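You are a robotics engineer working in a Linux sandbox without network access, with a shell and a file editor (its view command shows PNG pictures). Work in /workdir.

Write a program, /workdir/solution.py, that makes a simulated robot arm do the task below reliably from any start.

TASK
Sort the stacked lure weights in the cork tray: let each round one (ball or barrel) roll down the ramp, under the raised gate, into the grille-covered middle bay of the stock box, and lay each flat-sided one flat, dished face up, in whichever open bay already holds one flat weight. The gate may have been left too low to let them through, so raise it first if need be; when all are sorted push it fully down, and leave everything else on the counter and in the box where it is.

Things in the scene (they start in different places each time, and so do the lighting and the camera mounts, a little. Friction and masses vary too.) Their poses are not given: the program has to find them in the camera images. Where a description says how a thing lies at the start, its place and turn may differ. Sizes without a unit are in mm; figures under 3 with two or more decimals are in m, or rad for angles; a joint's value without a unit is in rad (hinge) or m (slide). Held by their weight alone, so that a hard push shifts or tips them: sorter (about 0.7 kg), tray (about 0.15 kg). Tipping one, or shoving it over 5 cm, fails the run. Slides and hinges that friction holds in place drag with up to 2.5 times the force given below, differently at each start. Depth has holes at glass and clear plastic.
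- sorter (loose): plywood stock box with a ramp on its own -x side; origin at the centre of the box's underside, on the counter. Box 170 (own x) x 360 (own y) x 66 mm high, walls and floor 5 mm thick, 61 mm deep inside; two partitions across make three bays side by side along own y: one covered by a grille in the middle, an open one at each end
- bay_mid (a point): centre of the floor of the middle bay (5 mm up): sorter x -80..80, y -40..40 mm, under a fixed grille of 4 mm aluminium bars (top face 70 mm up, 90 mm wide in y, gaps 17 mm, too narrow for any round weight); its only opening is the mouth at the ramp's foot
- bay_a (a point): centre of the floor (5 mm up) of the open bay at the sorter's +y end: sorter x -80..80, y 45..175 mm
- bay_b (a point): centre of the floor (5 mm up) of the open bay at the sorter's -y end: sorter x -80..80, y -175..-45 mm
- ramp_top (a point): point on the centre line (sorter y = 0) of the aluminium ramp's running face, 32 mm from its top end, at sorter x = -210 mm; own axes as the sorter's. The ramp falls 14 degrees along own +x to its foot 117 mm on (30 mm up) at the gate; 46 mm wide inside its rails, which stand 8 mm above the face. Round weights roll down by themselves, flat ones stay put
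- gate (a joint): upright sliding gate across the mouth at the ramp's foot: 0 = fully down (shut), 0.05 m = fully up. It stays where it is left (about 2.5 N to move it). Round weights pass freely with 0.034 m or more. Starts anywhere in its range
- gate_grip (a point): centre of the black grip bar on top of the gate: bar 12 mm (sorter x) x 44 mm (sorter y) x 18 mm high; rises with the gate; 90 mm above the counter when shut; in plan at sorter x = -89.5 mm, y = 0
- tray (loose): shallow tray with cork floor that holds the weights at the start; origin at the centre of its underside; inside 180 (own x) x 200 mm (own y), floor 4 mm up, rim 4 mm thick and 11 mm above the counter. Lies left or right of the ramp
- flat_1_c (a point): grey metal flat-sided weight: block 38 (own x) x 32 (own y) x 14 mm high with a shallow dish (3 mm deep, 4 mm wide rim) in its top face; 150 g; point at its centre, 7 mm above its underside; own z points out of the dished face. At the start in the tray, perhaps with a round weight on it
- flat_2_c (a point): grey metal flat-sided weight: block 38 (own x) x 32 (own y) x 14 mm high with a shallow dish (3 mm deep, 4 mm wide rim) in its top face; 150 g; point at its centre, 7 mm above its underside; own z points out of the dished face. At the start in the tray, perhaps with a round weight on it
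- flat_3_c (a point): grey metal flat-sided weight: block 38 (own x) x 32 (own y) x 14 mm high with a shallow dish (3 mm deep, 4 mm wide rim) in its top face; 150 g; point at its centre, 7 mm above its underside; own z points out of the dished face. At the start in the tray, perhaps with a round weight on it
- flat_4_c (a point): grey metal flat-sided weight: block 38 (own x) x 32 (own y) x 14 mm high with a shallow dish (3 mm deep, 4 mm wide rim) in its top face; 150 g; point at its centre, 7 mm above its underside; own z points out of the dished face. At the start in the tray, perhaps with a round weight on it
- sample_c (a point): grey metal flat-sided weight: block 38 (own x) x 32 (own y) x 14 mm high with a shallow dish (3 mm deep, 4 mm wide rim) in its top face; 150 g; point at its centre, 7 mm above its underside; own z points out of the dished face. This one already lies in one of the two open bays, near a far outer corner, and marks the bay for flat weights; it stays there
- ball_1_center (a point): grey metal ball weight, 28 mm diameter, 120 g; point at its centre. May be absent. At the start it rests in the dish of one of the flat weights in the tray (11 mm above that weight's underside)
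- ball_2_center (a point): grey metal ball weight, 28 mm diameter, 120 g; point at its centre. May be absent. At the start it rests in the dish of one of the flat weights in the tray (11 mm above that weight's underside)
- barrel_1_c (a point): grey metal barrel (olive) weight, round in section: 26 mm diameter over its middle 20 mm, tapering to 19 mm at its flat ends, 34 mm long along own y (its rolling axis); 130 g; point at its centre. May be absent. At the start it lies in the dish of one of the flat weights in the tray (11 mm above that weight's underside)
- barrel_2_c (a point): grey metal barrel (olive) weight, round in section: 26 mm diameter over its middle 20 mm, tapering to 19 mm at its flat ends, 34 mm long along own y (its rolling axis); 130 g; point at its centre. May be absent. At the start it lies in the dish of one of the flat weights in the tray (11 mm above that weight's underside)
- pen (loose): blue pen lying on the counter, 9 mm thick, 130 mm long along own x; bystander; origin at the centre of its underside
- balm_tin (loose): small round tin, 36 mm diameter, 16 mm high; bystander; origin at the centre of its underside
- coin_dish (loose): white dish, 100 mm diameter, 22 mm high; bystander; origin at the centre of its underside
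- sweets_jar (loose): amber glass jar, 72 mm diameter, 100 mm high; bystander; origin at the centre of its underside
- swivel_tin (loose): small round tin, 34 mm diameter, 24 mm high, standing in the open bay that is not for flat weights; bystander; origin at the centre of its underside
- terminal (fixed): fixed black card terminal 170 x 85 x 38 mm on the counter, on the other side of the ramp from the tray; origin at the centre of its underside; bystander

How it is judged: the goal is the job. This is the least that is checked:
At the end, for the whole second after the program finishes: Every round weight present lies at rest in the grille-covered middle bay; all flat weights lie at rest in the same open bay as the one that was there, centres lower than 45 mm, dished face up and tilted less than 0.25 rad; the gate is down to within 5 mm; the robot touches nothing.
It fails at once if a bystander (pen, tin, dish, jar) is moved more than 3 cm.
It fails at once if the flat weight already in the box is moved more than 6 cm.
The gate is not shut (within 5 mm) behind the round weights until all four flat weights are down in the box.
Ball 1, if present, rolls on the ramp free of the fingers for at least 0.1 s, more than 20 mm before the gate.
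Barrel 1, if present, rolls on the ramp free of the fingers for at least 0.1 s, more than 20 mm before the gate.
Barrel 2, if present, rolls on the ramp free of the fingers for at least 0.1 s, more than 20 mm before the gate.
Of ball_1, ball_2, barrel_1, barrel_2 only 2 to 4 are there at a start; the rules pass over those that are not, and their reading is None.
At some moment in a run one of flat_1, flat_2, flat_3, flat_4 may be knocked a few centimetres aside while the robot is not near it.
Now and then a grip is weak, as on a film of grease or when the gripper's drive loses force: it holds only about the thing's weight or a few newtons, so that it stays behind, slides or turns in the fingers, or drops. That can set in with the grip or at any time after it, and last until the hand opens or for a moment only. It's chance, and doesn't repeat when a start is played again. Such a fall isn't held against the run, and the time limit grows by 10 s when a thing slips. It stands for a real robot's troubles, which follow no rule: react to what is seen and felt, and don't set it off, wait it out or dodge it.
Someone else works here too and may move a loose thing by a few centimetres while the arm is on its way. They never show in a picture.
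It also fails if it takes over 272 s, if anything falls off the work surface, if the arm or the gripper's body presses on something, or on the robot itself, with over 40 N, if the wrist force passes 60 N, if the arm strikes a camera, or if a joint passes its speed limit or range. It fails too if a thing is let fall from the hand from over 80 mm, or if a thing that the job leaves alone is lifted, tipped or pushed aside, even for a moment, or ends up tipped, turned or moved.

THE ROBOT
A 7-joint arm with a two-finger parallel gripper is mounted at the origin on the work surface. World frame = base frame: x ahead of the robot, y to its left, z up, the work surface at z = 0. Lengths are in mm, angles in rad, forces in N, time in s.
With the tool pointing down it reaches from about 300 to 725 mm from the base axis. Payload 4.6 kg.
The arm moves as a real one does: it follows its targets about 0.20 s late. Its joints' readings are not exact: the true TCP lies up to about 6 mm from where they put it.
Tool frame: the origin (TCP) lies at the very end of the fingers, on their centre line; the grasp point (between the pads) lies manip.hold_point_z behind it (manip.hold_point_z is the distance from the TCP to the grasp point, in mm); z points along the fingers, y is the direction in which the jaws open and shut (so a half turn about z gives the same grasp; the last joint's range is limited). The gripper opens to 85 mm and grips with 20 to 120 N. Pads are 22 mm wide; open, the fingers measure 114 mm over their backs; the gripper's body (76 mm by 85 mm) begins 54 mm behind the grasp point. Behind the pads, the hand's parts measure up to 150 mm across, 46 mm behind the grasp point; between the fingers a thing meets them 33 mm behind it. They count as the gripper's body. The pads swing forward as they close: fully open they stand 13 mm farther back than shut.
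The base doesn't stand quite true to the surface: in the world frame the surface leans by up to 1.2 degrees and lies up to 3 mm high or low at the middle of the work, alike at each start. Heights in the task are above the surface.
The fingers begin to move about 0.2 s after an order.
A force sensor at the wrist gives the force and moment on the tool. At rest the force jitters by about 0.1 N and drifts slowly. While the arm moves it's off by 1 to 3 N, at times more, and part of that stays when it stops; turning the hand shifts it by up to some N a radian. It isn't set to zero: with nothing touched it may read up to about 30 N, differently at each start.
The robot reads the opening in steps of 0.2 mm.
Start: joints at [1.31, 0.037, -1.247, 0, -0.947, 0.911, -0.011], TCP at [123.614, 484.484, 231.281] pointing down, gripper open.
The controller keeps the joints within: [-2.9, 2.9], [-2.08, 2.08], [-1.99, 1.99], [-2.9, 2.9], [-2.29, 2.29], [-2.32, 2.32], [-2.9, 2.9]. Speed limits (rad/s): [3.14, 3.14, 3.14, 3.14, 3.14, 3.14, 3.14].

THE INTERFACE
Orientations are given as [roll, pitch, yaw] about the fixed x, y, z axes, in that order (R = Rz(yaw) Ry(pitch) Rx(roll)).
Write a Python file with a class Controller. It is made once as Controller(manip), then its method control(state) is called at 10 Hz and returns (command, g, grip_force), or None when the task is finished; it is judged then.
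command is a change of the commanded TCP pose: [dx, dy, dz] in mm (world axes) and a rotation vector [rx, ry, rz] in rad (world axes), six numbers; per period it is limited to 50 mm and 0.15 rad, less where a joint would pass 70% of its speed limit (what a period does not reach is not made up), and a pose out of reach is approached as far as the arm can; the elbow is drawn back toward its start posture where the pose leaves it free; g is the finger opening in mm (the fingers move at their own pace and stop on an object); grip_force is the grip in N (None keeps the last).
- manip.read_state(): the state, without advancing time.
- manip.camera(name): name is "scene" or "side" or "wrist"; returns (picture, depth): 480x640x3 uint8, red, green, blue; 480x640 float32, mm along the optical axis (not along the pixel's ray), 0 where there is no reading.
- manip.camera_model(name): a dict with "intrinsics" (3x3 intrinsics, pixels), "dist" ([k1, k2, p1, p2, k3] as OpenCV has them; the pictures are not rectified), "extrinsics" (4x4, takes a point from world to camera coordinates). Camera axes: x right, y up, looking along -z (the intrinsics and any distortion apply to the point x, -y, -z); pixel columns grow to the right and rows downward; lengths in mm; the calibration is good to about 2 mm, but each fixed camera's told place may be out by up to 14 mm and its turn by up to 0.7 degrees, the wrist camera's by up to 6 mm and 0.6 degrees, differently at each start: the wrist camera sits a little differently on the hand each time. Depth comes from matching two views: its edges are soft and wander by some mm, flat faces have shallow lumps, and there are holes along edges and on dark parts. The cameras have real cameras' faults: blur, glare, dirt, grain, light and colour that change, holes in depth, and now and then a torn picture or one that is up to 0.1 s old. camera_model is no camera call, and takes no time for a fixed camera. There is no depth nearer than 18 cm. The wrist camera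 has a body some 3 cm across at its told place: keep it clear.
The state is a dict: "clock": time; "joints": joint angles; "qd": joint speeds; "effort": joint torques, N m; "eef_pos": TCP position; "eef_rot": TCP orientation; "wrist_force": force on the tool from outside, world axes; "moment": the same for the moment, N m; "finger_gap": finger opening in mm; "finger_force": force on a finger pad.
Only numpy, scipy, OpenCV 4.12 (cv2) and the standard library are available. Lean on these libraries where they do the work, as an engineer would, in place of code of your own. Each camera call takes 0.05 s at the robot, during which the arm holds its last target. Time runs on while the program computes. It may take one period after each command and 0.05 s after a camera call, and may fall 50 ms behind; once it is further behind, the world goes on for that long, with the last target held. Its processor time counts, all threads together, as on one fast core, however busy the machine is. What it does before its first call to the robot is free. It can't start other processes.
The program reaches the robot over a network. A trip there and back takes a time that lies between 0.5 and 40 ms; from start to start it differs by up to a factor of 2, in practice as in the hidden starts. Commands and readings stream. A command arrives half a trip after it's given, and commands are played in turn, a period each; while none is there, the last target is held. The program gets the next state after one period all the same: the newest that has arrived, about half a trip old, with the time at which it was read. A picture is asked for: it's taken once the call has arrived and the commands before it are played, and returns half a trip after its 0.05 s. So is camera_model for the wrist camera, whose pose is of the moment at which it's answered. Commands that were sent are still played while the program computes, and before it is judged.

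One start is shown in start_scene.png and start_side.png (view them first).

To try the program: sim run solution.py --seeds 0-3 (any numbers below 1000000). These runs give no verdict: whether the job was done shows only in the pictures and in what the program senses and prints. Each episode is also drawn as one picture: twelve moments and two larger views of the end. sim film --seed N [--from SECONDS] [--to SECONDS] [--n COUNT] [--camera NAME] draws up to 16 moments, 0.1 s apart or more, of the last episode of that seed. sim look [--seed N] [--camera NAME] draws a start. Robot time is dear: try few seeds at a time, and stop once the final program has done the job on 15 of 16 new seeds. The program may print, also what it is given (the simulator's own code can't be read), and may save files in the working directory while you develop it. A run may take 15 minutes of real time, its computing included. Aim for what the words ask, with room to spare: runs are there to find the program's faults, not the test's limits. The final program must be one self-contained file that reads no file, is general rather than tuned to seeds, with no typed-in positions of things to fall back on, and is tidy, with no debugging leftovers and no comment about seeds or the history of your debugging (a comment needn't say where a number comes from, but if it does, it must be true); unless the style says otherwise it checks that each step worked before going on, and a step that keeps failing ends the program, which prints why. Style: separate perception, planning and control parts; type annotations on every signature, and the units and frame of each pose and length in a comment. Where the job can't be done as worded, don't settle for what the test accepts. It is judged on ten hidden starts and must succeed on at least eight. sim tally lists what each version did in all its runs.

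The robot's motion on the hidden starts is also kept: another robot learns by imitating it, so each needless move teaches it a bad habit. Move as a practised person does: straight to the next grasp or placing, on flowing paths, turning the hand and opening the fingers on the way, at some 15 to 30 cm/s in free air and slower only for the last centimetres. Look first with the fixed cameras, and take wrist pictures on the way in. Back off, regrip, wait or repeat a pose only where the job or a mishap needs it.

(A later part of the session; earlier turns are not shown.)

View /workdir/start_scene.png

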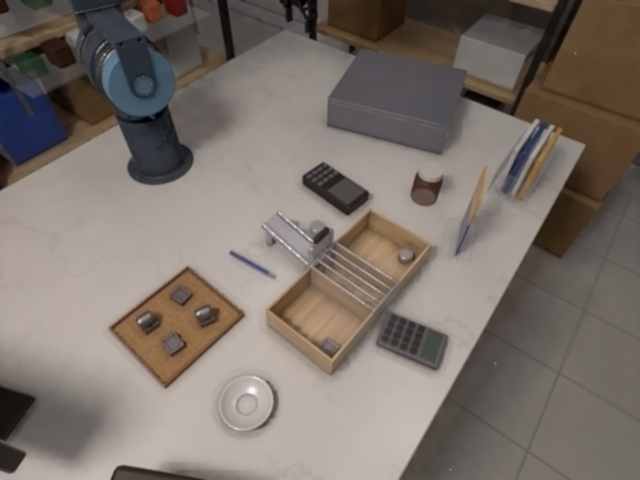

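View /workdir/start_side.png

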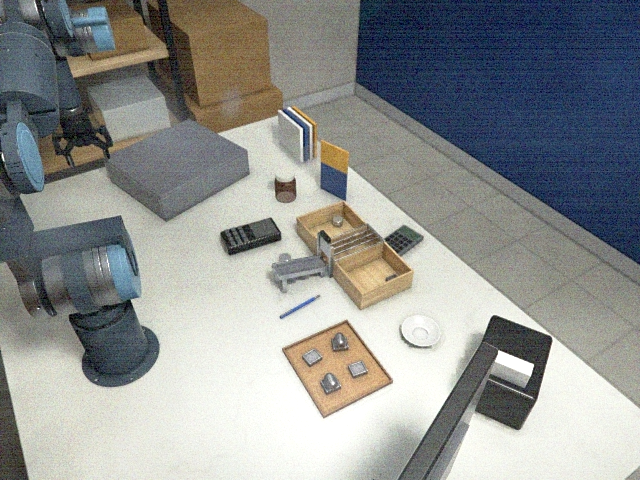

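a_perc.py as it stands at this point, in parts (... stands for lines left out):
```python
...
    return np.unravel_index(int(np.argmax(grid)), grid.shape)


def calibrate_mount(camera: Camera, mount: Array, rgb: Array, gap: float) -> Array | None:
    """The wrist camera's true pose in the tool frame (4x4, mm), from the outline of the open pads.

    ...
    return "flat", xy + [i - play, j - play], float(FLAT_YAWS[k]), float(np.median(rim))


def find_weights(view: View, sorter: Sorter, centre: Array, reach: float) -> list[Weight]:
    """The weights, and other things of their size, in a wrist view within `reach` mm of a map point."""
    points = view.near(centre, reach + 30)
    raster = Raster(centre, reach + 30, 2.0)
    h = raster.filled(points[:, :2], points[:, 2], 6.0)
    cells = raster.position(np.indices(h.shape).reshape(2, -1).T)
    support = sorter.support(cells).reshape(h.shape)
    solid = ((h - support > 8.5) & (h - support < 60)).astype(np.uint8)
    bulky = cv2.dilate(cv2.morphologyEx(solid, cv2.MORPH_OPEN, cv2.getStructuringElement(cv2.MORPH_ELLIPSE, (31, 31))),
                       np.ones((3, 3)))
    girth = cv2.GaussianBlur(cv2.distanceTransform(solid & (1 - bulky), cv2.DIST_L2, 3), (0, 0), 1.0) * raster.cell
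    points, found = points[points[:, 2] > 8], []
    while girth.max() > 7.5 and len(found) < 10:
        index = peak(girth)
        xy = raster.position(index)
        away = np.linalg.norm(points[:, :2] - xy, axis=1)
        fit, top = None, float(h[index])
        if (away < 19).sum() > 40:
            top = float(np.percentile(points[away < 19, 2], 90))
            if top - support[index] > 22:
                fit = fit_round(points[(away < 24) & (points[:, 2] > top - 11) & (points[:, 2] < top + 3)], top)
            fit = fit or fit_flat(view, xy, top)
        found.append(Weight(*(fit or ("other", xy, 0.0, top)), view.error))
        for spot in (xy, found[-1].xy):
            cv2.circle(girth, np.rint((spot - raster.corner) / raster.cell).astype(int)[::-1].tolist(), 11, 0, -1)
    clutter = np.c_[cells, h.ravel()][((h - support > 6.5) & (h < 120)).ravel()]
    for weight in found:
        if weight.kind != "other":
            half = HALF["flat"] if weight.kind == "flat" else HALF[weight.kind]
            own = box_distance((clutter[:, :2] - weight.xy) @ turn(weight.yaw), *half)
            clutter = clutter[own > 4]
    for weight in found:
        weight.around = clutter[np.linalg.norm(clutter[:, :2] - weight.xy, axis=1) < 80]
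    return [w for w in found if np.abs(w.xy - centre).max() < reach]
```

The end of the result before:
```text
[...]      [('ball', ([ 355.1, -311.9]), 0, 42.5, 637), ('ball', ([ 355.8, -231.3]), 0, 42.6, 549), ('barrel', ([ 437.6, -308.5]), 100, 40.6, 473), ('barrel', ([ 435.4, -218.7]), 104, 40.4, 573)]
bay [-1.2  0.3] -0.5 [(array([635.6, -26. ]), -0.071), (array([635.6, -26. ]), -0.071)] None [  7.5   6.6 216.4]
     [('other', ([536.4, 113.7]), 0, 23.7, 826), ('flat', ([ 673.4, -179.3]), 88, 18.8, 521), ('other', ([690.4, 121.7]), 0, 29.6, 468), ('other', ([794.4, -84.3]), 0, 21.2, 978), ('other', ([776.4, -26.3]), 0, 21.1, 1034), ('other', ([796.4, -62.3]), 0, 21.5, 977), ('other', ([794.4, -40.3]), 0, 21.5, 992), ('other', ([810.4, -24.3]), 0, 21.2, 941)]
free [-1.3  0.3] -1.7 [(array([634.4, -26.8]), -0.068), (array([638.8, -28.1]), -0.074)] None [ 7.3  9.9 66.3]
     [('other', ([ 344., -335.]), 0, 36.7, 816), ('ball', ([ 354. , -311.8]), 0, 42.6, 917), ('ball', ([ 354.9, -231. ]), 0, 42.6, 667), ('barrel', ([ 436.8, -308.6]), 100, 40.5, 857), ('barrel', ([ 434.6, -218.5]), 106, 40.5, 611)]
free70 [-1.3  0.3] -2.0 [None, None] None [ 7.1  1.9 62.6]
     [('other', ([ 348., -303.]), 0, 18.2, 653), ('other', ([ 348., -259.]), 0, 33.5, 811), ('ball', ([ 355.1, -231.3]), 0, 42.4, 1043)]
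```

```bash
cd /workdir; python3 - <<'E'
s=open('a_perc.py').read()
a=s.index('def find_weights');s=s[:a]+'''def find_weights(view: View, sorter: Sorter, centre: Array, reach: float) -> list[Weight]:
    """The weights, and other things of their size, in a wrist view within `reach` mm of a map point."""
    points = view.near(centre, reach + 30)
    raster = Raster(centre, reach + 30, 2.0)
    h = raster.filled(points[:, :2], points[:, 2], 2.0)
    cells = raster.position(np.indices(h.shape).reshape(2, -1).T)
    support = sorter.support(cells).reshape(h.shape)
    rise = h - support
    solid = ((rise > 8.5) & (rise < 60)).astype(np.uint8)
    solid |= cv2.morphologyEx(solid, cv2.MORPH_CLOSE, disc(5)) & (h == 0)        # glare leaves holes
    bulky = cv2.dilate(cv2.morphologyEx(solid, cv2.MORPH_OPEN, disc(15)), disc(1))
    girth = cv2.GaussianBlur(cv2.distanceTransform(solid & ~bulky, cv2.DIST_L2, 3), (0, 0), 1.0) * raster.cell
    points, found = points[points[:, 2] > 8], []
    for _ in range(10):
        index = peak(girth)
        if girth[index] < 7.5:
            break
        xy = raster.position(index)
        away = np.linalg.norm(points[:, :2] - xy, axis=1)
        fit, top = None, float(h[index])
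        if (away < 19).sum() > 40:
            top = float(np.percentile(points[away < 19, 2], 90))
            if top - support[index] > 22:
                fit = fit_round(points[(away < 24) & (points[:, 2] > top - 11) & (points[:, 2] < top + 3)], top)
            fit = fit or fit_flat(view, xy, top)
        slant = float(np.linalg.norm(xy - view.pose[:2, 3]))
        weight = Weight(*(fit or ("other", xy, 0.0, top)), view.error + slant / 100)
        for spot in (xy, weight.xy):
            cv2.circle(girth, np.rint((spot - raster.corner) / raster.cell).astype(int)[::-1].tolist(), 11, 0, -1)
        if all(np.linalg.norm(w.xy - weight.xy) > (24 if fit else 34) for w in found if w.kind != "other"):
            found.append(weight)
    clutter = np.c_[cells, h.ravel()][((rise > 6.5) & (h < 120)).ravel()]
    for weight in found:
        if weight.kind != "other":
            own = box_distance((clutter[:, :2] - weight.xy) @ turn(weight.yaw), *HALF[weight.kind])
            clutter = clutter[own > (4 if weight.kind == "flat" else 14)]
    for weight in found:
        weight.around = clutter[np.linalg.norm(clutter[:, :2] - weight.xy, axis=1) < 80]
    return [w for w in found if np.abs(w.xy - centre).max() < reach]


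def seen_empty(view: View, sorter: Sorter, xy: Array) -> bool:
    """Whether the view shows bare floor at a map point."""
    points = view.near(xy, 7.0)
    return len(points) > 30 and bool(np.mean(points[:, 2] - sorter.support(points[:, :2]) < 8) > 0.8)


def count_rounds(view: View, sorter: Sorter) -> int:
    """How many round weights show through the grille, in a wrist view from above it."""
    points = view.near(sorter.xy, 100.0)
    local = np.c_[sorter.local(points[:, :2]), points[:, 2]]
    local = local[(box_distance(local[:, :2], BOX_X - WALL, GRILLE_Y - WALL) < -3) & (local[:, 2] < 45)]
    raster = Raster(np.zeros(2), 100.0, 2.0)
    cap = raster.highest(local[:, :2], local[:, 2]) > WALL + 17
    score, count = cv2.filter2D(cap.astype(np.float32), -1, disc(6) / disc(6).sum()), 0
    while score.max() > 0.25:
        cv2.circle(score, [int(i) for i in peak(score)[::-1]], 11, 0, -1)
        count += 1
    return count


class CounterLevel:
    """World z of the counter as the arm's own readings have it, pooled from the wrist views."""

    def __init__(self) -> None:
        self.samples: deque[tuple[Array, Array, float]] = deque(maxlen=40)  # map xy, plane, spread (mm)

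    def add(self, view: View, climb: float) -> None:
        """Take in a view made while rising or sinking at `climb` mm/s, unless it seems to be stale."""
        xy = view.pose[:2, 3]
        if self.samples and abs(climb) > 15:
            z, spread = self.at(xy)
            if abs(view.counter(xy) - z) > 1.5 + 1.5 * spread:
                return
        self.samples.append((xy.copy(), view.plane, 0.6 + 0.006 * abs(climb)))

    def at(self, xy: Array) -> tuple[float, float]:
        """World z (mm) of the counter at a map point, and the spread (mm) of the best sample for it."""
        z = np.array([plane @ [*xy, 1] for _, plane, _ in self.samples])
        spread = np.array([np.hypot(s, 0.005 * np.linalg.norm(xy - at)) for at, _, s in self.samples])
        return float(np.average(z, weights=spread ** -4)), float(spread.min())

'''
s=s.replace('''def calibrate_mount''','''def disc(radius: int) -> Array:
    """A round mask, its radius in cells."""
    return cv2.getStructuringElement(cv2.MORPH_ELLIPSE, (2 * radius + 1, 2 * radius + 1))


def calibrate_mount''')
open('a_perc.py','w').write(s)
E
cat > b_plan.py <<'E'

# ======================================================================================
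# Planning
# ======================================================================================

PERIOD = 0.1                            # s
SPEED, TURN_SPEED = 190.0, 0.85         # mean speeds of a stroke in free air, mm/s and rad/s
SINK_SPEED = 105.0                      # mean speed of the final descent, mm/s
LOW_FLIGHT = 62.0                       # h that takes the fingertips over a pile in the tray, mm
ROOM = 5.0                              # side clearance that counts as ample, mm
RELEASE_X = -205.0                      # where round weights are let go, mm, sorter frame
GATE_ENOUGH, GATE_RAISED = 37.0, 46.0   # gate opening that needs no raising; opening aimed at, mm

# Places for flat weights, in order: x and outward y from the bay's centre (mm, sorter axes), and
# the direction of the jaws (rad from sorter x). The hand fits into a bay only near its middle.
SLOTS = ((-12.0, 38.0, 0.0), (-12.0, 0.0, 0.0), (-12.0, -38.0, 0.0), (-54.0, 0.0, np.pi / 2))


@dataclass
class Goal:
    """Where the hand is to go down to."""
    xy: Array       # mm, map frame
    tip: float      # h of the fingertips, mm
    yaw: float      # of the hand, rad, world frame; the jaws travel at right angles to it
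    hover: float    # h from which the wrist camera sees the place well, mm
    width: float    # of what is or will be between the fingers, mm
    gap: float      # finger opening just before the grasp or after the release, mm
    rough: bool = False     # known too poorly to go down without an earlier look


@dataclass
class Load:
    """What the hand holds."""
    kind: str
    width: float    # between the pads, mm
    below: float    # how far it hangs below the fingertips, mm
    shift: float    # of its centre from the TCP along tool x, mm


def tip_setback(gap: float) -> float:
    """How far (mm) the fingertips stand behind the TCP at a finger opening (mm): the pads swing."""
    return 57.5 - float(np.sqrt(57.5 ** 2 - (gap / 2 - 5.7) ** 2))


def hand_clearance(obstacles: Array, xy: Array, yaw: float, tip: float, gap: float) -> float:
    """Least distance in plan (mm) from obstacle points (map frame) to the hand with its tips at h = tip."""
    obstacles = obstacles[obstacles[:, 2] > tip - 1.5]
    if not len(obstacles):
        return np.inf
    p, rise = (obstacles[:, :2] - xy) @ turn(yaw), obstacles[:, 2] - tip
    half_x = np.interp(rise, [36, 45, 68, 72], [PAD_HALF, 20, 20, 38])
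    half_y = gap / 2 + np.interp(rise, [0, 5, 36, 50, 95], [8, 15, 15, 33, 45])
    camera = box_distance(p[rise > 120] - [84, 0], 18, 28)
    return float(min(box_distance(p, half_x, half_y).min(), camera.min(initial=np.inf)))


def nearest_yaw(yaw: float, period: float, now: float, xy: Array) -> float:
    """Of yaw + k period (rad), the one nearest `now` that the last joint reaches at a map point."""
    bearing = np.arctan2(xy[1], xy[0])
    options = yaw + period * np.arange(-8, 9)
    options = options[np.abs(options - bearing) < 2.3]
    return float(options[np.abs(options - now).argmin()])


def plan_grasp(weight: Weight, obstacles: Array, now: float, sorter: Sorter, after: float) -> tuple[Goal, float]:
    """The grasp with room round it and least turning from yaw `now` and on to yaw `after` (mod pi).

    Also returns its clearance (mm).
    """
    if weight.kind == "flat":
        sides = [(weight.yaw + np.pi / 2, 38.0, 0.0), (weight.yaw, 32.0, 2.0)]    # hand yaw, width, cost
        tips = [(weight.top - 10.5, 0.0), (weight.top - 5.0, 4.0)]
    else:
        sides = ([(weight.yaw + np.pi / 2, 34.0, 0.0), (weight.yaw, 26.0, 3.0)] if weight.kind == "barrel" else
                 [(sorter.yaw + k * np.pi / 12, 28.0, 0.0) for k in range(12)])
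        tips = [(weight.top - HEIGHT[weight.kind] / 2 - 6.5, 0.0)]
    obstacles = obstacles[np.linalg.norm(obstacles[:, :2] - weight.xy, axis=1) < 115]
    options = []
    for yaw, width, side_cost in sides:
        yaw = nearest_yaw(yaw, np.pi, now, weight.xy)
        cost = side_cost + 0.5 * abs(yaw - now) + 0.6 * abs(wrap(yaw - after, np.pi))
        options += [(cost + tip_cost + gap_cost + abs(shift) / 3, yaw, width, tip, width + spare, shift)
                    for tip, tip_cost in tips for spare, gap_cost in ((20.0, 0.0), (10.0, 0.8), (6.0, 2.0))
                    for shift in (0.0, -6.0, 6.0)]
    best, best_cost = None, np.inf
    for cost, yaw, width, tip, gap, shift in sorted(options):
        if cost >= best_cost:
            break
        xy = weight.xy + turn(yaw) @ [shift, 0]
        room = hand_clearance(obstacles, xy, yaw, tip, gap)
        cost += max(0.0, 3.0 - room) * 2 + (20 if room < 0.5 else 0)
        if cost < best_cost:
            best_cost = cost
            best = Goal(xy, tip, yaw, max(112.0, weight.top + 70), width, gap, weight.error > 6), room
    return best


def plan_ramp(load: Load, sorter: Sorter, now: float) -> Goal:
    """Where to let a round weight go: fingertips just over the rails, a barrel's axis across the ramp."""
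    xy = sorter.place((RELEASE_X, 0.0))
    if load.kind == "barrel":
        yaw = nearest_yaw(sorter.yaw + (0 if load.width > 30 else np.pi / 2), np.pi, now, xy)
    else:
        yaw = nearest_yaw(sorter.yaw, np.pi / 2, now, xy)
    tip = ramp_face(RELEASE_X - PAD_HALF) + RAIL_H + 2.0
    return Goal(xy - turn(yaw) @ [load.shift, 0], tip, yaw, 135.0, load.width, load.width + 14)


def plan_bay(load: Load, sorter: Sorter, side: int, things: list[Weight], walls: Array, now: float) -> Goal:
    """Where to lay a flat weight: the first free slot, else the roomiest spot, else on another one."""
    obstacles = np.vstack([walls[sorter.in_bay(walls[:, :2], side, -45.0)]] + [w.outline() for w in things])
    gap, across = load.width + 7, 70.0 - load.width

    def option(x: float, y: float, jaws: float, floor: float = WALL) -> tuple[float, Goal]:
        """Clearance (mm) and goal for laying it on h = floor at a place given as in SLOTS."""
        centre = sorter.place((x, side * (BAY_Y + y)))
        yaw = nearest_yaw(sorter.yaw + jaws + np.pi / 2, np.pi, now, centre)
        goal = Goal(centre - turn(yaw) @ [load.shift, 0], floor + load.below + 1.5, yaw, 135.0, load.width, gap)
        higher = obstacles[obstacles[:, 2] > floor + 2]
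        room = box_distance((higher[:, :2] - centre) @ turn(yaw), across / 2, load.width / 2).min()
        if any(np.linalg.norm(w.xy - centre) < 20 and w.top > floor + 2 for w in things):
            room = -20.0
        return min(room, hand_clearance(obstacles, goal.xy, yaw, goal.tip, gap)), goal

    for slot in SLOTS:
        room, goal = option(*slot)
        if room > 2.5:
            return goal
    spots = ([(x, y, 0.0) for x in (-16, -8, 0, 8, 16) for y in range(-40, 41, 4)]
             + [(x, y, np.pi / 2) for x in range(-56, 57, 4) for y in (-3, 0, 3)])
    room, goal = max((option(*spot) for spot in spots), key=lambda o: min(o[0], ROOM))
    if room > 1.5:
        return goal
    for w in things:
        if w.kind == "flat" and w.top < WALL + 18:
            x, y = sorter.local(w.xy)
            for jaws in (0.0, np.pi / 2):
                room, goal = option(x, side * y - BAY_Y, jaws, w.top)
                if room > 1.5:
                    return goal
    raise Failure("no room left in the bay for a flat weight")


def ease(share: Array | float) -> Array | float:
    """Share of a stroke's way done at a share of its time."""
    return 0.5 - 0.5 * np.cos(np.pi * np.clip(share, 0, 1))


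class Motion:
    """The commanded hand pose as a sum of smooth strokes, which may overlap in time."""

    def __init__(self, pose: Array) -> None:
        self.pose = pose                                    # commanded [x, y, z, yaw], mm and rad, world frame
        self.time = 0.0                                     # s of commands given
        self.strokes: list[tuple[Array, float, float]] = []  # change of pose, start time, duration

    def add(self, change: Array | list[float], delay: float, duration: float) -> None:
        """Add a change of pose (mm, rad) that starts in `delay` s and takes `duration` s."""
        self.strokes.append((np.asarray(change, float), self.time + delay, duration))

    def goal(self) -> Array:
        """The pose once all strokes are done."""
        return self.pose + sum(c * (1 - ease((self.time - t) / d)) for c, t, d in self.strokes)

    def halt(self) -> None:
        """Drop what is left of all strokes."""
        self.strokes = []

    def step(self) -> Array:
        """Advance one period; returns the change of pose."""
        before, self.time = self.time, self.time + PERIOD
        change = sum((c * (ease((self.time - t) / d) - ease((before - t) / d)) for c, t, d in self.strokes), np.zeros(4))
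        self.strokes = [(c, t, d) for c, t, d in self.strokes if t + d > self.time + 0.02]
        self.pose = self.pose + change
        return change


def lift_time(height: float) -> float:
    """Duration (s) of a vertical stroke (mm) in free air."""
    return 0.3 + abs(height) / 240


def plan_flight(motion: Motion, end: Array, obstacles: Array, counter: float) -> tuple[float, float, float]:
    """Add the strokes of an arc over the obstacles (map frame) that ends at hand pose `end`.

    `counter` is the counter's world z (mm). Returns, in s from now, when the sideways stroke
    starts, how long it takes, and when a descent from `end` may begin.
    """
    start = motion.pose
    way = end - start
    shares = np.linspace(0, 1, 25)
    distance = np.linalg.norm(obstacles[:, :2] - (start[:2] + shares[:, None] * way[:2])[:, None], axis=2)
    floor = np.where(distance < 85, obstacles[:, 2] + np.where(distance < 50, 20, -20), 0)
    floor = floor.max(axis=1, initial=LOW_FLIGHT) + counter
    sweep = np.linalg.norm(way[:2]) + 45 * abs(way[3])
    cruise = max(floor.max(), end[2]) if sweep > 12 else end[2]
    duration = max(np.linalg.norm(way[:2]) / SPEED, abs(way[3]) / TURN_SPEED, 0.3 + min(sweep / 150, 0.5))
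    times = np.arange(0, duration, 0.025)
    done = ease(times / duration)
    needed = np.where((done * sweep > 2) & ((1 - done) * sweep > 2), np.interp(done, shares, floor), -np.inf)
    up, down = cruise - start[2], end[2] - cruise
    up_time, down_time = lift_time(up) if up > 0 else max(lift_time(up), 0.6 * duration), lift_time(down) + 0.2
    delay = next((d for d in np.arange(0, up_time, 0.05)
                  if (start[2] + up * ease((times + d) / up_time) >= needed - 3).all()), up_time)
    sink = next((t for t in np.arange(max(duration - down_time, 0), duration, 0.05)
                 if (cruise + down * ease((times - t) / down_time) >= needed - 3).all()), duration)
    motion.add([0, 0, up, 0], 0.0, up_time)
    motion.add(way * [1, 1, 0, 1], delay, duration)
    ready = max(delay + duration - 0.2, up_time - 0.1)
    if down < -1:
        motion.add([0, 0, down, 0], delay + sink, down_time)
        ready = max(ready, delay + sink + down_time - 0.3)
    return delay, duration, ready

E
cat > c_ctrl.py <<'E'

# ======================================================================================
# Control
# ======================================================================================

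Steps = Generator[None, None, Any]      # a routine that yields once per period
GRIP, GATE_GRIP = 20.0, 30.0            # N; light, so that a weight that meets the floor early can slide
TRIES = 4                               # of any one step


class Dropped(Exception):
    """The fingers have closed on nothing while carrying."""


class Scene:
    """What is known of the things on the counter, kept up to date from the pictures."""

    def __init__(self, views: list[View]) -> None:
        """Start from the fixed cameras' views, the sharper one first."""
        guess = search_sorter(views)
        fits = [(view, pose) for view in views if (pose := refine_sorter(view, guess)) is not None]
        if not fits:
            raise Failure("the stock box was not recognised")
        self.sorter = Sorter(np.mean([p.xy for _, p in fits], axis=0), float(np.mean([p.yaw for _, p in fits])))
        self.sorter_error = views[0].error      # mm
        openings = [g for view, pose in fits if (g := gate_opening(view, pose)) is not None]
        self.gate = openings[0] if openings else 0.0        # mm
        tin_side = np.nanmean([corner_height(v, p, 1) - corner_height(v, p, -1) for v, p in fits] + [0.0])
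        self.side = -1 if tin_side > 0 else 1               # sign of sorter y of the bay for flat weights
        self.loose = max((rough_weights(view, self.sorter) for view in views), key=len)
        if not self.loose:
            raise Failure("no weights were found in the tray")
        self.rounds = sum(w.kind in ROUND for w in self.loose)
        self.in_bay: list[Weight] = []                      # what lies in the bay for flat weights
        self.level = CounterLevel()
        self.before = [self.bystanders(view) for view in views]
        tall = np.argwhere((self.before[0] > 25) & (self.before[0] < 170))[::3]
        self.clutter = np.c_[WORK_AREA.position(tall), self.before[0][tuple(tall.T)]]   # mm, map frame

    def bystanders(self, view: View) -> Array:
        """Heights (mm) over WORK_AREA of all but the sorter and the loose weights."""
        points = view.points[self.sorter.distance(view.points[:, :2]) > 25]
        for weight in self.loose:
            points = points[np.linalg.norm(points[:, :2] - weight.xy, axis=1) > 45]
        return WORK_AREA.filled(points[:, :2], points[:, 2], 4.0)

    def walls(self) -> Array:
        """The sorter's top edges (N x 3, mm, map frame)."""
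        edges = sorter_edges(self.gate)
        return np.c_[self.sorter.place(edges[:, :2]), edges[:, 2]]

    def see_sorter(self, view: View) -> bool:
        """Update the sorter's pose from a wrist view; False if the view does not show it."""
        pose = refine_sorter(view, self.sorter)
        if pose is None:
            return False
        if view.error < 8 or view.error < self.sorter_error:
            for weight in self.in_bay:
                weight.xy = pose.place(self.sorter.local(weight.xy))
                weight.yaw += pose.yaw - self.sorter.yaw
            self.sorter, self.sorter_error = pose, view.error
        return True

    def see_weights(self, view: View, centre: Array, reach: float) -> list[Weight]:
        """Update the weights within `reach` mm of a map point; returns the loose ones seen."""
        found = find_weights(view, self.sorter, centre, reach)
        laid = [w for w in found if self.sorter.in_bay(w.xy, self.side) and w.kind not in ROUND]
        loose = [w for w in found if w.kind != "other" and not any(w is other for other in laid)]
        self.in_bay = laid + self.unseen(self.in_bay, laid, view, 25.0)
        self.loose = loose + self.unseen(self.loose, loose, view, 35.0)
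        return loose

    def unseen(self, known: list[Weight], found: list[Weight], view: View, reach: float) -> list[Weight]:
        """The known things that the view neither shows within `reach` mm nor shows to be gone."""
        return [w for w in known if all(np.linalg.norm(w.xy - f.xy) > reach for f in found)
                and not seen_empty(view, self.sorter, w.xy)]

    def see_strays(self, views: list[View]) -> None:
        """Note, from the fixed cameras, weight-sized heaps where there were none at the start."""
        for view, before in zip(views, self.before):
            points = view.points[~self.sorter.in_bay(view.points[:, :2], self.side)]
            rise = points[:, 2] - self.sorter.support(points[:, :2])
            h = WORK_AREA.filled(points[:, :2], rise.clip(0), 4.0)
            h[(cv2.dilate(h, disc(2)) > 55) | (cv2.dilate(before, disc(1)) > h - 6)] = 0
            for heap in heaps(h, view, 2):
                if all(np.linalg.norm(heap.xy - w.xy) > 40 for w in self.loose):
                    self.loose.append(heap)

    def next_weight(self, xy: Array) -> Weight | None:
        """The loose weight to take next: round ones first, the nearest to a map point."""
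        return min(self.loose, key=lambda w: (w.kind not in ROUND, np.linalg.norm(w.xy - xy)), default=None)


class Controller:
    """Runs the job as one routine that is resumed each period."""

    def __init__(self, manip: Any) -> None:
        self.manip = manip
        self.routine = self.job()
        self.state: dict[str, Any] = {}
        self.motion: Motion | None = None
        self.gap, self.grip = 85.0, GRIP        # finger orders, mm and N
        self.load: Load | None = None
        self.cameras: dict[str, Camera] = {}
        self.mount = np.eye(4)                  # wrist camera in the tool frame, mm
        self.scene: Scene | None = None
        self.rolled = self.laid = 0

    def control(self, state: dict[str, Any]) -> tuple[list[float], float, float] | None:
        """One period: the change of TCP pose (mm, rad, world axes), finger opening (mm) and grip (N)."""
        self.state = state
        if self.motion is None:
            self.motion = Motion(np.r_[state["eef_pos"], state["eef_rot"][2]])
        try:
            next(self.routine)
        except StopIteration:
            return None
        except Failure as reason:
            print(f"Stopped: {reason}.")
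            return None
        dx, dy, dz, dyaw = self.motion.step().tolist()
        return [dx, dy, dz, 0.0, 0.0, dyaw], self.gap, self.grip

    # ---- pictures ----

    @staticmethod
    def tool_pose(state: dict[str, Any]) -> Array:
        """The tool in the world frame (4x4, mm)."""
        pose = np.eye(4)
        pose[:3, :3], pose[:3, 3] = Rotation.from_euler("xyz", state["eef_rot"]).as_matrix(), state["eef_pos"]
        return pose

    def fixed_views(self) -> list[View]:
        """A view from each fixed camera."""
        views = []
        for name in ("scene", "side"):
            model = self.manip.camera_model(name)
            if name not in self.cameras:
                self.cameras[name] = Camera(model)
            views.append(View(self.cameras[name], np.linalg.inv(model["extrinsics"]), *self.manip.camera(name), 15.0))
        return views

    def calibrate(self) -> None:
        """Find how the wrist camera sits on the hand, which is still and open."""
        model = self.manip.camera_model("wrist")
        camera = self.cameras["wrist"] = Camera(model)
        tool = self.tool_pose(self.state)
        told = np.linalg.inv(tool) @ np.linalg.inv(model["extrinsics"])
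        for _ in range(TRIES):
            rgb, depth = self.manip.camera("wrist")
            mount = calibrate_mount(camera, told, rgb, self.state["finger_gap"])
            if mount is not None:
                self.mount = mount
                self.scene.level.add(View(camera, tool @ mount, rgb, depth, 1.0), 0.0)
                return
        raise Failure("the fingers were not recognised in the wrist picture")

    def wrist_view(self) -> View:
        """A wrist view, placed where the moving hand was when it was taken: 0.05 s before it came back."""
        before = self.manip.read_state()
        rgb, depth = self.manip.camera("wrist")
        after = self.manip.read_state()
        span = max(after["clock"] - before["clock"], 0.05)
        first, tool = self.tool_pose(before), self.tool_pose(after)
        velocity = (tool[:3, 3] - first[:3, 3]) / span
        spin = Rotation.from_matrix(tool[:3, :3] @ first[:3, :3].T).as_rotvec() / span
        tool[:3, 3] -= 0.05 * velocity
        tool[:3, :3] = Rotation.from_rotvec(-0.05 * spin).as_matrix() @ tool[:3, :3]
        error = 0.5 + 0.05 * (np.linalg.norm(velocity[:2]) + 100 * abs(spin[2]))
        view = View(self.cameras["wrist"], tool @ self.mount, rgb, depth, float(error))
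        self.scene.level.add(view, float(velocity[2]))
        return view

    def look_at_sorter(self, view: View) -> bool:
        """Follow the sorter in a wrist view; if it is not where it was, find it with the fixed cameras."""
        if self.scene.see_sorter(view):
            return True
        if view.error < 8:
            self.motion.halt()
            self.scene.sorter = search_sorter(self.fixed_views())
            self.scene.sorter_error = 15.0
        return False

    # ---- moves ----

    def tick(self) -> Steps:
        """Let one period pass, minding the load."""
        yield
        if self.load is not None and self.state["finger_gap"] < self.load.width - 9:
            raise Dropped

    def until(self, time: float) -> Steps:
        """Go on until the commands have reached a time (s)."""
        while self.motion.time < time - PERIOD / 2:
            yield from self.tick()

    def finish(self, limit: float = np.inf) -> Steps:
        """Play out the strokes; returns False if cut short by an upward push of over `limit` N."""
        rest = self.state["wrist_force"][2]
        while self.motion.strokes:
            yield from self.tick()
            if self.state["wrist_force"][2] - rest > limit:
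                self.motion.halt()
                self.motion.add([0, 0, self.state["eef_pos"][2] + 1 - self.motion.pose[2], 0], 0.0, PERIOD)
                yield from self.tick()
                return False
        return True

    def hand_pose(self, goal: Goal) -> Array:
        """The hand pose (mm, rad, world frame) that puts the fingertips at the goal."""
        return np.r_[goal.xy, self.scene.level.at(goal.xy)[0] + goal.tip - tip_setback(goal.width), goal.yaw]

    def fly(self, xy: Array, h: float, yaw: float) -> tuple[float, float, float]:
        """Start an arc to a height (mm) over a map point; returns the times of `plan_flight`."""
        counter = self.scene.level.at(xy)[0]
        obstacles = np.vstack([self.scene.walls()[::2], self.scene.clutter])
        return plan_flight(self.motion, np.r_[xy, counter + h, yaw], obstacles, counter)

    def approach(self, plan: Callable[[float], Goal | None], look: Callable[[View, Goal], bool], what: str) -> Steps:
        """Fly to a goal and start down to it in one sweep, steering by wrist pictures on the way in.

        `plan` gives the goal for a hand at a yaw, and `look` takes in a view and says if it showed
        the goal. Returns the goal while the descent still runs, or None if there no longer is one.
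        """
        blind = 0
        for _ in range(TRIES + 1):
            goal = plan(self.motion.pose[3])
            if goal is None:
                return None
            now = self.motion.time
            delay, duration, ready = self.fly(goal.xy, goal.hover + 25 * blind, goal.yaw)
            yield from self.until(now + delay)
            if self.load is None:
                self.gap = goal.gap
            if duration > 1.0 and (goal.rough or self.scene.level.at(goal.xy)[1] > 1.3):
                yield from self.until(now + delay + max(0.72 * duration, duration - 0.6))
                look(self.wrist_view(), goal)
                goal = plan(self.motion.goal()[3])
                if goal is None or np.linalg.norm(goal.xy - self.motion.goal()[:2]) > 50 or not self.motion.strokes:
                    self.motion.halt()
                    continue
                change = (self.hand_pose(goal) - self.motion.goal()) * [1, 1, 0, 1]
                time = max(0.5, abs(change[3]) / TURN_SPEED)
                self.motion.add(change, 0.0, time)
                ready = max(ready, self.motion.time - now + time - 0.2)
            yield from self.until(now + ready)
            depth = self.hand_pose(goal)[2] - self.motion.goal()[2]
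            self.motion.add([0, 0, depth, 0], 0.0, max(0.9, -depth / SINK_SPEED))
            yield from self.until(self.motion.time + 0.4)
            seen = look(self.wrist_view(), goal)
            goal = plan(self.motion.goal()[3])
            if goal is not None and seen:
                change = self.hand_pose(goal) - self.motion.goal()
                if np.linalg.norm(change[:2]) < 7 and abs(change[2]) < 8 and abs(change[3]) < 0.2:
                    self.motion.add(change, 0.0, 0.4)
                    if self.load is None:
                        self.gap = goal.gap
                    return goal
            blind += not seen
            self.motion.halt()
        raise Failure(f"the wrist camera could not make out {what}")

    def close(self, force: float) -> Steps:
        """Close the fingers with a force (N) until they stop; returns their opening (mm)."""
        self.gap, self.grip = 0.0, force
        gaps = []
        while len(gaps) < 25 and (len(gaps) < 4 or gaps[-2] - gaps[-1] > 0.5 or gaps[0] - gaps[-1] < 1):
            yield
            gaps.append(self.state["finger_gap"])
        return gaps[-1]

    def release(self, gap: float) -> Steps:
        """Open the fingers to `gap` mm, and go on as soon as they are letting go."""
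        held, self.load, self.gap = self.state["finger_gap"], None, gap
        for _ in range(15):
            yield
            if self.state["finger_gap"] > min(held + 1.5, gap - 1):
                return
        raise Failure("the fingers did not open")

    # ---- the job ----

    def look_at_gate(self, view: View, goal: Goal) -> bool:
        """Update the sorter and the gate's opening from a view above the gate."""
        if not self.look_at_sorter(view):
            return False
        opening = gate_opening(view, self.scene.sorter)
        if opening is not None and view.error < 8:
            self.scene.gate = opening
        return opening is not None

    def raise_gate(self) -> Steps:
        """Pull the gate up by its bar if it is too low, and check that it stayed up."""
        scene = self.scene

        def plan(now: float) -> Goal | None:
            """Pads across the bar's thickness, between the posts."""
            if scene.gate >= GATE_ENOUGH:
                return None
            xy = scene.sorter.place((GATE_X, 0.0))
            yaw = nearest_yaw(scene.sorter.yaw + np.pi / 2, np.pi, now, xy)
            top = BAR_TOP + scene.gate
            return Goal(xy, top - 14, yaw, max(top + 60, 165.0), BAR_THICK, 34.0, scene.sorter_error > 6)

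        for _ in range(TRIES):
            goal = yield from self.approach(plan, self.look_at_gate, "the gate")
            if goal is None:
                return
            if (yield from self.finish(12.0)) and abs((yield from self.close(GATE_GRIP)) - BAR_THICK) < 4:
                self.motion.add([0, 0, GATE_RAISED - scene.gate, 0], 0.0, 0.4 + (GATE_RAISED - scene.gate) / 90)
                yield from self.finish()
                yield
            yield from self.release(goal.gap)
            self.motion.add([0, 0, scene.level.at(goal.xy)[0] + 195 - self.motion.pose[2], 0], 0.0, 0.5)
            yield from self.until(self.motion.time + 0.6)
            self.look_at_gate(self.wrist_view(), goal)
        raise Failure("the gate would not stay up")

    def pick(self) -> Steps:
        """Grasp the next loose weight; the load stays None if that did not work."""
        scene = self.scene
        weight = scene.next_weight(scene.sorter.place((RELEASE_X, 0.0)))
        seen: list[Weight] = []
        room = np.inf

        def plan(now: float) -> Goal | None:
            """The grasp for the weight now nearest to where the chosen one was."""
            nonlocal weight, room
            weight = scene.next_weight(weight.xy)
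            if weight is None:
                return None
            others = [w.outline() for w in scene.loose + scene.in_bay if w is not weight]
            after = scene.sorter.yaw + (SLOTS[min(self.laid, 3)][2] + np.pi / 2 if weight.kind == "flat" else 0)
            goal, room = plan_grasp(weight, np.vstack([scene.walls(), weight.around] + others), now, scene.sorter, after)
            return goal

        def look(view: View, goal: Goal) -> bool:
            """Whether the weight to take next is in this view."""
            seen[:] = scene.see_weights(view, goal.xy, 125.0)
            return any(scene.next_weight(weight.xy) is w for w in seen)

        goal = yield from self.approach(plan, look, "the next weight")
        if goal is None:
            return
        if room < 0:
            raise Failure(f"a {weight.kind} weight lies where the fingers cannot get round it")
        if not (yield from self.finish(12.0)):
            return
        width = yield from self.close(GRIP)
        if min(abs(width - 2 * half) for half in HALF[weight.kind]) > 2.5:
            yield from self.release(max(goal.gap, width + 6))
            return
        bottom = weight.top - HEIGHT[weight.kind]
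        self.load = Load(weight.kind, width, goal.tip - bottom, float((weight.xy - goal.xy) @ turn(goal.yaw)[:, 0]))
        scene.loose = [w for w in scene.loose if w is not weight]
        if weight.kind in ROUND and bottom - scene.sorter.support(weight.xy[None])[0] > 9:
            scene.loose.append(Weight("flat", weight.xy, weight.yaw + np.pi / 2, bottom + 3, 10.0))

    def roll(self) -> Steps:
        """Let the round weight in the hand go on the ramp."""
        goal = yield from self.approach(lambda now: plan_ramp(self.load, self.scene.sorter, now),
                                        lambda view, _: self.look_at_sorter(view), "the ramp")
        yield from self.finish(10.0)
        yield from self.release(goal.gap)
        self.rolled += 1

    def lay(self) -> Steps:
        """Lay the flat weight in the hand in its bay."""
        scene = self.scene

        def look(view: View, goal: Goal) -> bool:
            """Update the sorter and what lies in the bay."""
            seen = self.look_at_sorter(view)
            if seen and view.error < 8:
                scene.see_weights(view, scene.sorter.place((0.0, scene.side * BAY_Y)), 75.0)
            return seen

        goal = yield from self.approach(
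            lambda now: plan_bay(self.load, scene.sorter, scene.side, scene.in_bay, scene.walls(), now), look, "the bay")
        yield from self.finish(10.0)
        jaws = goal.yaw + (np.pi / 2 if self.load.width > 35 else 0)
        laid = Weight("flat", goal.xy + turn(goal.yaw) @ [self.load.shift, 0], jaws, goal.tip - self.load.below + 12.5, 2.0)
        yield from self.release(goal.gap)
        scene.in_bay.append(laid)
        self.laid += 1

    def sort(self) -> Steps:
        """Carry off all the loose weights that are known of; one that slips is looked for and taken again."""
        misses = 0
        while self.scene.loose:
            yield from self.pick()
            try:
                if self.load is not None:
                    yield from self.roll() if self.load.kind in ROUND else self.lay()
                    misses = 0
                    continue
            except Dropped:
                self.motion.halt()
                kind, self.load, self.gap = self.load.kind, None, 50.0
                print(f"A {kind} weight slipped from the fingers; looking for it.")
                self.scene.loose.append(Weight(kind, np.array(self.state["eef_pos"][:2]), self.motion.pose[3] + np.pi / 2, 30.0, 30.0))
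            misses += 1
            if misses > TRIES:
                raise Failure("a weight could not be picked up and kept hold of")

    def shut_gate(self) -> Steps:
        """Check from above that all is sorted and, if so, press the gate down; returns whether it did."""
        scene = self.scene
        tally = {"flat": FLAT_COUNT + 1, "round": scene.rounds}

        def plan(now: float) -> Goal | None:
            """Shut fingertips on top of the bar, the camera over the box."""
            if scene.loose or tally["flat"] <= FLAT_COUNT or tally["round"] < scene.rounds:
                return None
            xy = scene.sorter.place((GATE_X, 0.0))
            yaw = nearest_yaw(scene.sorter.yaw, 2 * np.pi, now, xy)
            return Goal(xy, BAR_TOP + scene.gate + 3, yaw, 215.0, 0.0, 0.0)

        def look(view: View, goal: Goal) -> bool:
            """Count what lies in the bays."""
            if not self.look_at_gate(view, goal):
                return False
            if view.error < 8:
                scene.see_weights(view, scene.sorter.place((0.0, scene.side * BAY_Y)), 75.0)
                tally["flat"] = sum(w.kind == "flat" for w in scene.in_bay)
                tally["round"] = count_rounds(view, scene.sorter)
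            return True

        goal = yield from self.approach(plan, look, "the gate")
        self.tally = tally
        if goal is None:
            return False
        shut = scene.level.at(goal.xy)[0] + BAR_TOP
        self.motion.add([0, 0, shut + 2.5 - self.motion.goal()[2], 0], 0.1, 1.2)
        rest = self.state["wrist_force"][2]
        if (yield from self.finish(20.0)):
            while self.state["wrist_force"][2] - rest < 11 and self.motion.pose[2] > shut - 3:
                self.motion.add([0, 0, -0.35, 0], 0.0, PERIOD)
                yield
        self.motion.add([0, 0, 60, 0], 0.0, 0.6)
        yield from self.finish()
        yield
        self.look_at_gate(self.wrist_view(), goal)
        return scene.gate < 3

    def job(self) -> Steps:
        """The whole job."""
        self.scene = Scene(self.fixed_views())
        self.calibrate()
        for _ in range(TRIES):
            yield from self.raise_gate()
            yield from self.sort()
            if (yield from self.shut_gate()):
                print(f"Done: {self.scene.rounds} round and {FLAT_COUNT} flat weights sorted, gate shut.")
                return
            self.scene.see_strays(self.fixed_views())
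        raise Failure("not all weights could be accounted for, so the gate is left open")
E
cat > dbg.py <<'E'

import pickle as _pk, time as _tm, traceback as _tb, os as _os
np.set_printoptions(precision=1,suppress=True,linewidth=200)
_C=Controller
_fw=find_weights
_L={'ev':[]}
def _ev(*a):
    _L['ev'].append('%.1f '%_L.get('t',0)+' '.join(str(x) for x in a))
def find_weights(*a):
    t=_tm.process_time();r=_fw(*a)
    _ev('  found %dms'%((_tm.process_time()-t)*1e3),' '.join('%s%s/%d/%.1f'%(w.kind,w.xy,np.degrees(w.yaw)%180,w.top) for w in r));return r
_rs=refine_sorter
def refine_sorter(v,g):
    r=_rs(v,g);_ev('  sorter',None if r is None else (r.xy,round(r.yaw,3)));return r
_go=gate_opening
def gate_opening(v,g):
    r=_go(v,g);_ev('  gate',r);return r
_cr=count_rounds
def count_rounds(v,g):
    r=_cr(v,g);_ev('  rounds',r);return r
class _M:
    def __init__(s,m): s.m=m;s.pics=[]
    def __getattr__(s,k): return getattr(s.m,k)
    def camera(s,n):
        r=s.m.camera(n);s.pics.append(dict(n=n,im=r[0],dp=r[1],t=_L.get('t',0)));return r
class Controller(_C):
    def __init__(s,m):
        super().__init__(_M(m));s.log=[];_L['ev']=[];_L['t']=0
        for n in('raise_gate','pick','roll','lay','shut_gate','close','release','approach','finish'):
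            def w(f=getattr(s,n),n=n):
                def g(*a):
                    if n not in('approach','finish'):_ev(n)
                    r=yield from f(*a)
                    if n in('close','approach') or r is False:_ev(' ',n,'->',r if not isinstance(r,Goal) else (r.xy,round(r.tip,1),round(r.yaw,2),r.gap))
                    return r
                return g
            setattr(s,n,w())
    def fly(s,*a):
        r=super().fly(*a);_ev('  fly',a[0],round(a[1]),round(a[2],2),np.array(r));return r
    def wrist_view(s):
        z=s.scene.level
        xy=np.array(s.state['eef_pos'][:2]);z0=z.at(xy)
        v=super().wrist_view();s.manip.pics[-1].update(pose=v.pose,err=v.error,sorter=(s.scene.sorter.xy,s.scene.sorter.yaw))
        _ev('  pic',len(s.manip.pics)-1,s.state['eef_pos'],'err %.1f dz %.1f (%.1f)'%(v.error,v.counter(xy)-z0[0],z0[1]));return v
    def control(s,st):
        _L['t']=st['clock']
        try: r=super().control(st)
        except Exception: print(_tb.format_exc());r=None
        s.log.append((st,s.motion.pose.copy(),s.gap))
        if r is None or st['clock']>255:
            f='data/r%d.pkl'%(int(_tm.time()*100)%10**7)
            _pk.dump(dict(log=s.log,pics=s.manip.pics,ev=_L['ev'],mount=s.mount,side=s.scene and s.scene.side,models={n:s.manip.camera_model(n) for n in('scene','side','wrist')}),open(f,'wb'))
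            open(f[:-3]+'txt','w').write('\n'.join(_L['ev'])+'\n');print('LOG',f)
            return None
        return r
E
cat > mk.sh <<'E'
cat a_perc.py b_plan.py c_ctrl.py > solution.py; cat solution.py dbg.py > dev.py
E
sh mk.sh; OMP_NUM_THREADS=1 python3 t1.py | tail -26 | cut -c1-330; sim run dev.py --seeds 5-5; cat $(ls -t data/r*.txt | head -1)
```

```text
gate195 [-1.2  0.2] -1.1 [(array([634.5, -26.4]), -0.071), (array([634.5, -26.4]), -0.071)] 39.03767395019531 [10.4 10.2 40. ]
     [('ball', ([ 354.8, -310.8]), 0, 42.1, 617), ('ball', ([ 355.3, -230. ]), 0, 42.5, 149), ('barrel', ([ 436.6, -307.6]), 97, 40.6, 576), ('barrel', ([ 434.6, -217.7]), 101, 40.4, 413)]
gate_y90 [-1.5 -0.1] 0.1 [(array([632.5, -26.1]), -0.077), (array([632.5, -26.1]), -0.077)] 38.92106628417969 [10.4  8.8 19.7]
     [('barrel', ([ 432.3, -217.6]), 96, 40.2, 323)]
ramp160 [-1.2  0.2] -1.6 [(array([634.5, -27.2]), -0.072), (array([634.5, -27.2]), -0.072)] -1.035247802734375 [ 7.7 13.7 75.1]
     [('ball', ([ 354. , -311.8]), 0, 42.5, 510), ('ball', ([ 354.9, -230.9]), 0, 42.5, 519), ('barrel', ([ 436.5, -308.5]), 100, 40.5, 176), ('barrel', ([ 434.6, -219.1]), 103, 40.4, 396)]
tray150 [-1.2  0.5] -0.4 [(array([634.5, -26.4]), -0.06), (array([634.5, -26.5]), -0.06)] None [ 8.  17.  52.1]
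     [('ball', ([ 355.5, -310.7]), 0, 42.4, 389), ('ball', ([ 356.4, -229.9]), 0, 42.4, 391), ('barrel', ([ 438. , -307.5]), 99, 40.5, 347), ('barrel', ([ 435.8, -217.6]), 105, 40.5, 366)]
tray100_mv [-1.2  0.4] -2.2 [(array([634.7, -26.7]), -0.06), (array([634.7, -26.8]), -0.06)] None [ 8.6 15.3 47.9]
     [('ball', ([ 355.7, -310.7]), 0, 42.3, 385), ('ball', ([ 356.4, -230.3]), 0, 42.5, 377), ('barrel', ([ 438.2, -307.4]), 99, 40.4, 341), ('barrel', ([ 436.1, -217.6]), 105, 40.4, 360)]
tray100_mv [-1.2  0.4] -4.5 [(array([635.7, -25.8]), -0.071), None] None [11.6 12.4 39.3]
     [('ball', ([ 355.4, -310.7]), 0, 42.5, 296), ('ball', ([ 356.4, -230.1]), 0, 42.7, 383), ('barrel', ([ 438. , -307.5]), 99, 40.4, 348), ('barrel', ([ 436.1, -217.8]), 105, 40.4, 398)]
tray100_mv [-1.2  0.4] -4.2 [None, None] None [ 7.8  8.2 41.5]
     [('ball', ([ 355.4, -310.9]), 0, 42.6, 260), ('ball', ([ 356.5, -230.2]), 0, 42.7, 355), ('barrel', ([ 438.1, -307.2]), 100, 40.6, 341), ('barrel', ([ 435.9, -217.5]), 104, 40.3, 406)]
tray100 [-1.2  0.4] -0.6 [None, None] None [ 7.6  4.4 33.2]
     [('ball', ([ 355.1, -310.9]), 0, 42.7, 266), ('ball', ([ 356.3, -230.5]), 0, 42.6, 354), ('barrel', ([ 438.1, -307.4]), 99, 40.6, 357), ('barrel', ([ 435.9, -217.7]), 103, 40.3, 414)]
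tray80 [-1.2  0.5] -0.4 [None, None] None [ 7.7  2.  37.9]
     [('ball', ([ 355.8, -311. ]), 0, 42.5, 284), ('ball', ([ 356.7, -230.3]), 0, 42.7, 323), ('barrel', ([ 438.6, -307.6]), 100, 40.4, 381), ('barrel', ([ 436.7, -217.4]), 103, 40.7, 429)]
tray100y [-1.   0.3] -1.6 [(array([635.3, -27. ]), -0.071), (array([635.3, -27. ]), -0.071)] None [ 7.5  4.8 30.3]
     [('ball', ([ 355.1, -311.9]), 0, 42.5, 436), ('ball', ([ 356. , -231.4]), 0, 42.5, 268), ('barrel', ([ 437.6, -308.5]), 100, 40.6, 373), ('barrel', ([ 435.5, -218.8]), 103, 40.4, 353)]
bay [-1.2  0.3] -0.5 [(array([635.6, -26. ]), -0.071), (array([635.6, -26. ]), -0.071)] None [  7.8   6.9 179.6]
     [('other', ([540.4, 105.7]), 0, 0.0, 215), ('flat', ([ 673.4, -179.3]), 88, 18.8, 252), ('other', ([690.4, 121.7]), 0, 29.6, 350), ('other', ([792.4, -84.3]), 0, 21.2, 889), ('other', ([794.4, -62.3]), 0, 21.4, 890), ('other', ([792.4, -40.3]), 0, 21.5, 903), ('other', ([806.4, -22.3]), 0, 21.1, 847)]
free [-1.3  0.3] -1.7 [(array([634.4, -26.8]), -0.068), (array([638.8, -28.1]), -0.074)] None [ 7.3  8.6 42.5]
     [('ball', ([ 354.1, -312.1]), 0, 42.5, 550), ('ball', ([ 354.9, -231. ]), 0, 42.6, 406), ('barrel', ([ 436.9, -308.4]), 101, 40.4, 521), ('barrel', ([ 434.5, -218.5]), 104, 40.4, 413)]
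free70 [-1.3  0.3] -2.0 [None, None] None [ 7.2  1.8 60.6]
     [('other', ([ 348., -301.]), 0, 18.2, 425), ('ball', ([ 355.1, -231.2]), 0, 42.6, 775)]
seed 5: stopped at 59.22 s: the program stopped with an error, or used up its computing time (59.22 s, 1.93 s of it while the program computed)
  peaks (forces smoothed over 0.04 s; joint_speed as a share of its limit): {'wrist_N': 21.08, 'joint_speed': 0.54}
  printed:
    Traceback (most recent call last):
      File "/workdir/dev.py", line 1290, in control
        _pk.dump(dict(log=s.log,pics=s.manip.pics,ev=_L['ev'],mount=s.mount,side=s.scene and s.scene.side,models={n:s.manip.camera_model(n) for n in('scene','side','wrist')}),open(f,'wb'))
        ~~~~~~~~^^^^^^^^^^^^^^^^^^^^^^^^^^^^^^^^^^^^^^^^^^^^^^^^^^^^^^^^^^^^^^^^^^^^^^^^^^^^^^^^^^^^^^^^^^^^^^^^^^^^^^^^^^^^^^^^^^^^^^^^^^^^^^^^^^^^^^^^^^^^^^^^^^^^^^^^^^^^^^^^^^^^^^^^^^^^
    OSError: [Errno 27] File too large
    A flat weight slipped from the fingers; looking for it.
    A flat weight slipped from the fingers; looking for it.
    Stopped: the wrist camera could not make out the bay.
seed 5 drawn, picture: /workdir/pics/film_14_5.png
1 run
ls: cannot access 'data/r*.txt': No such file or directory
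```

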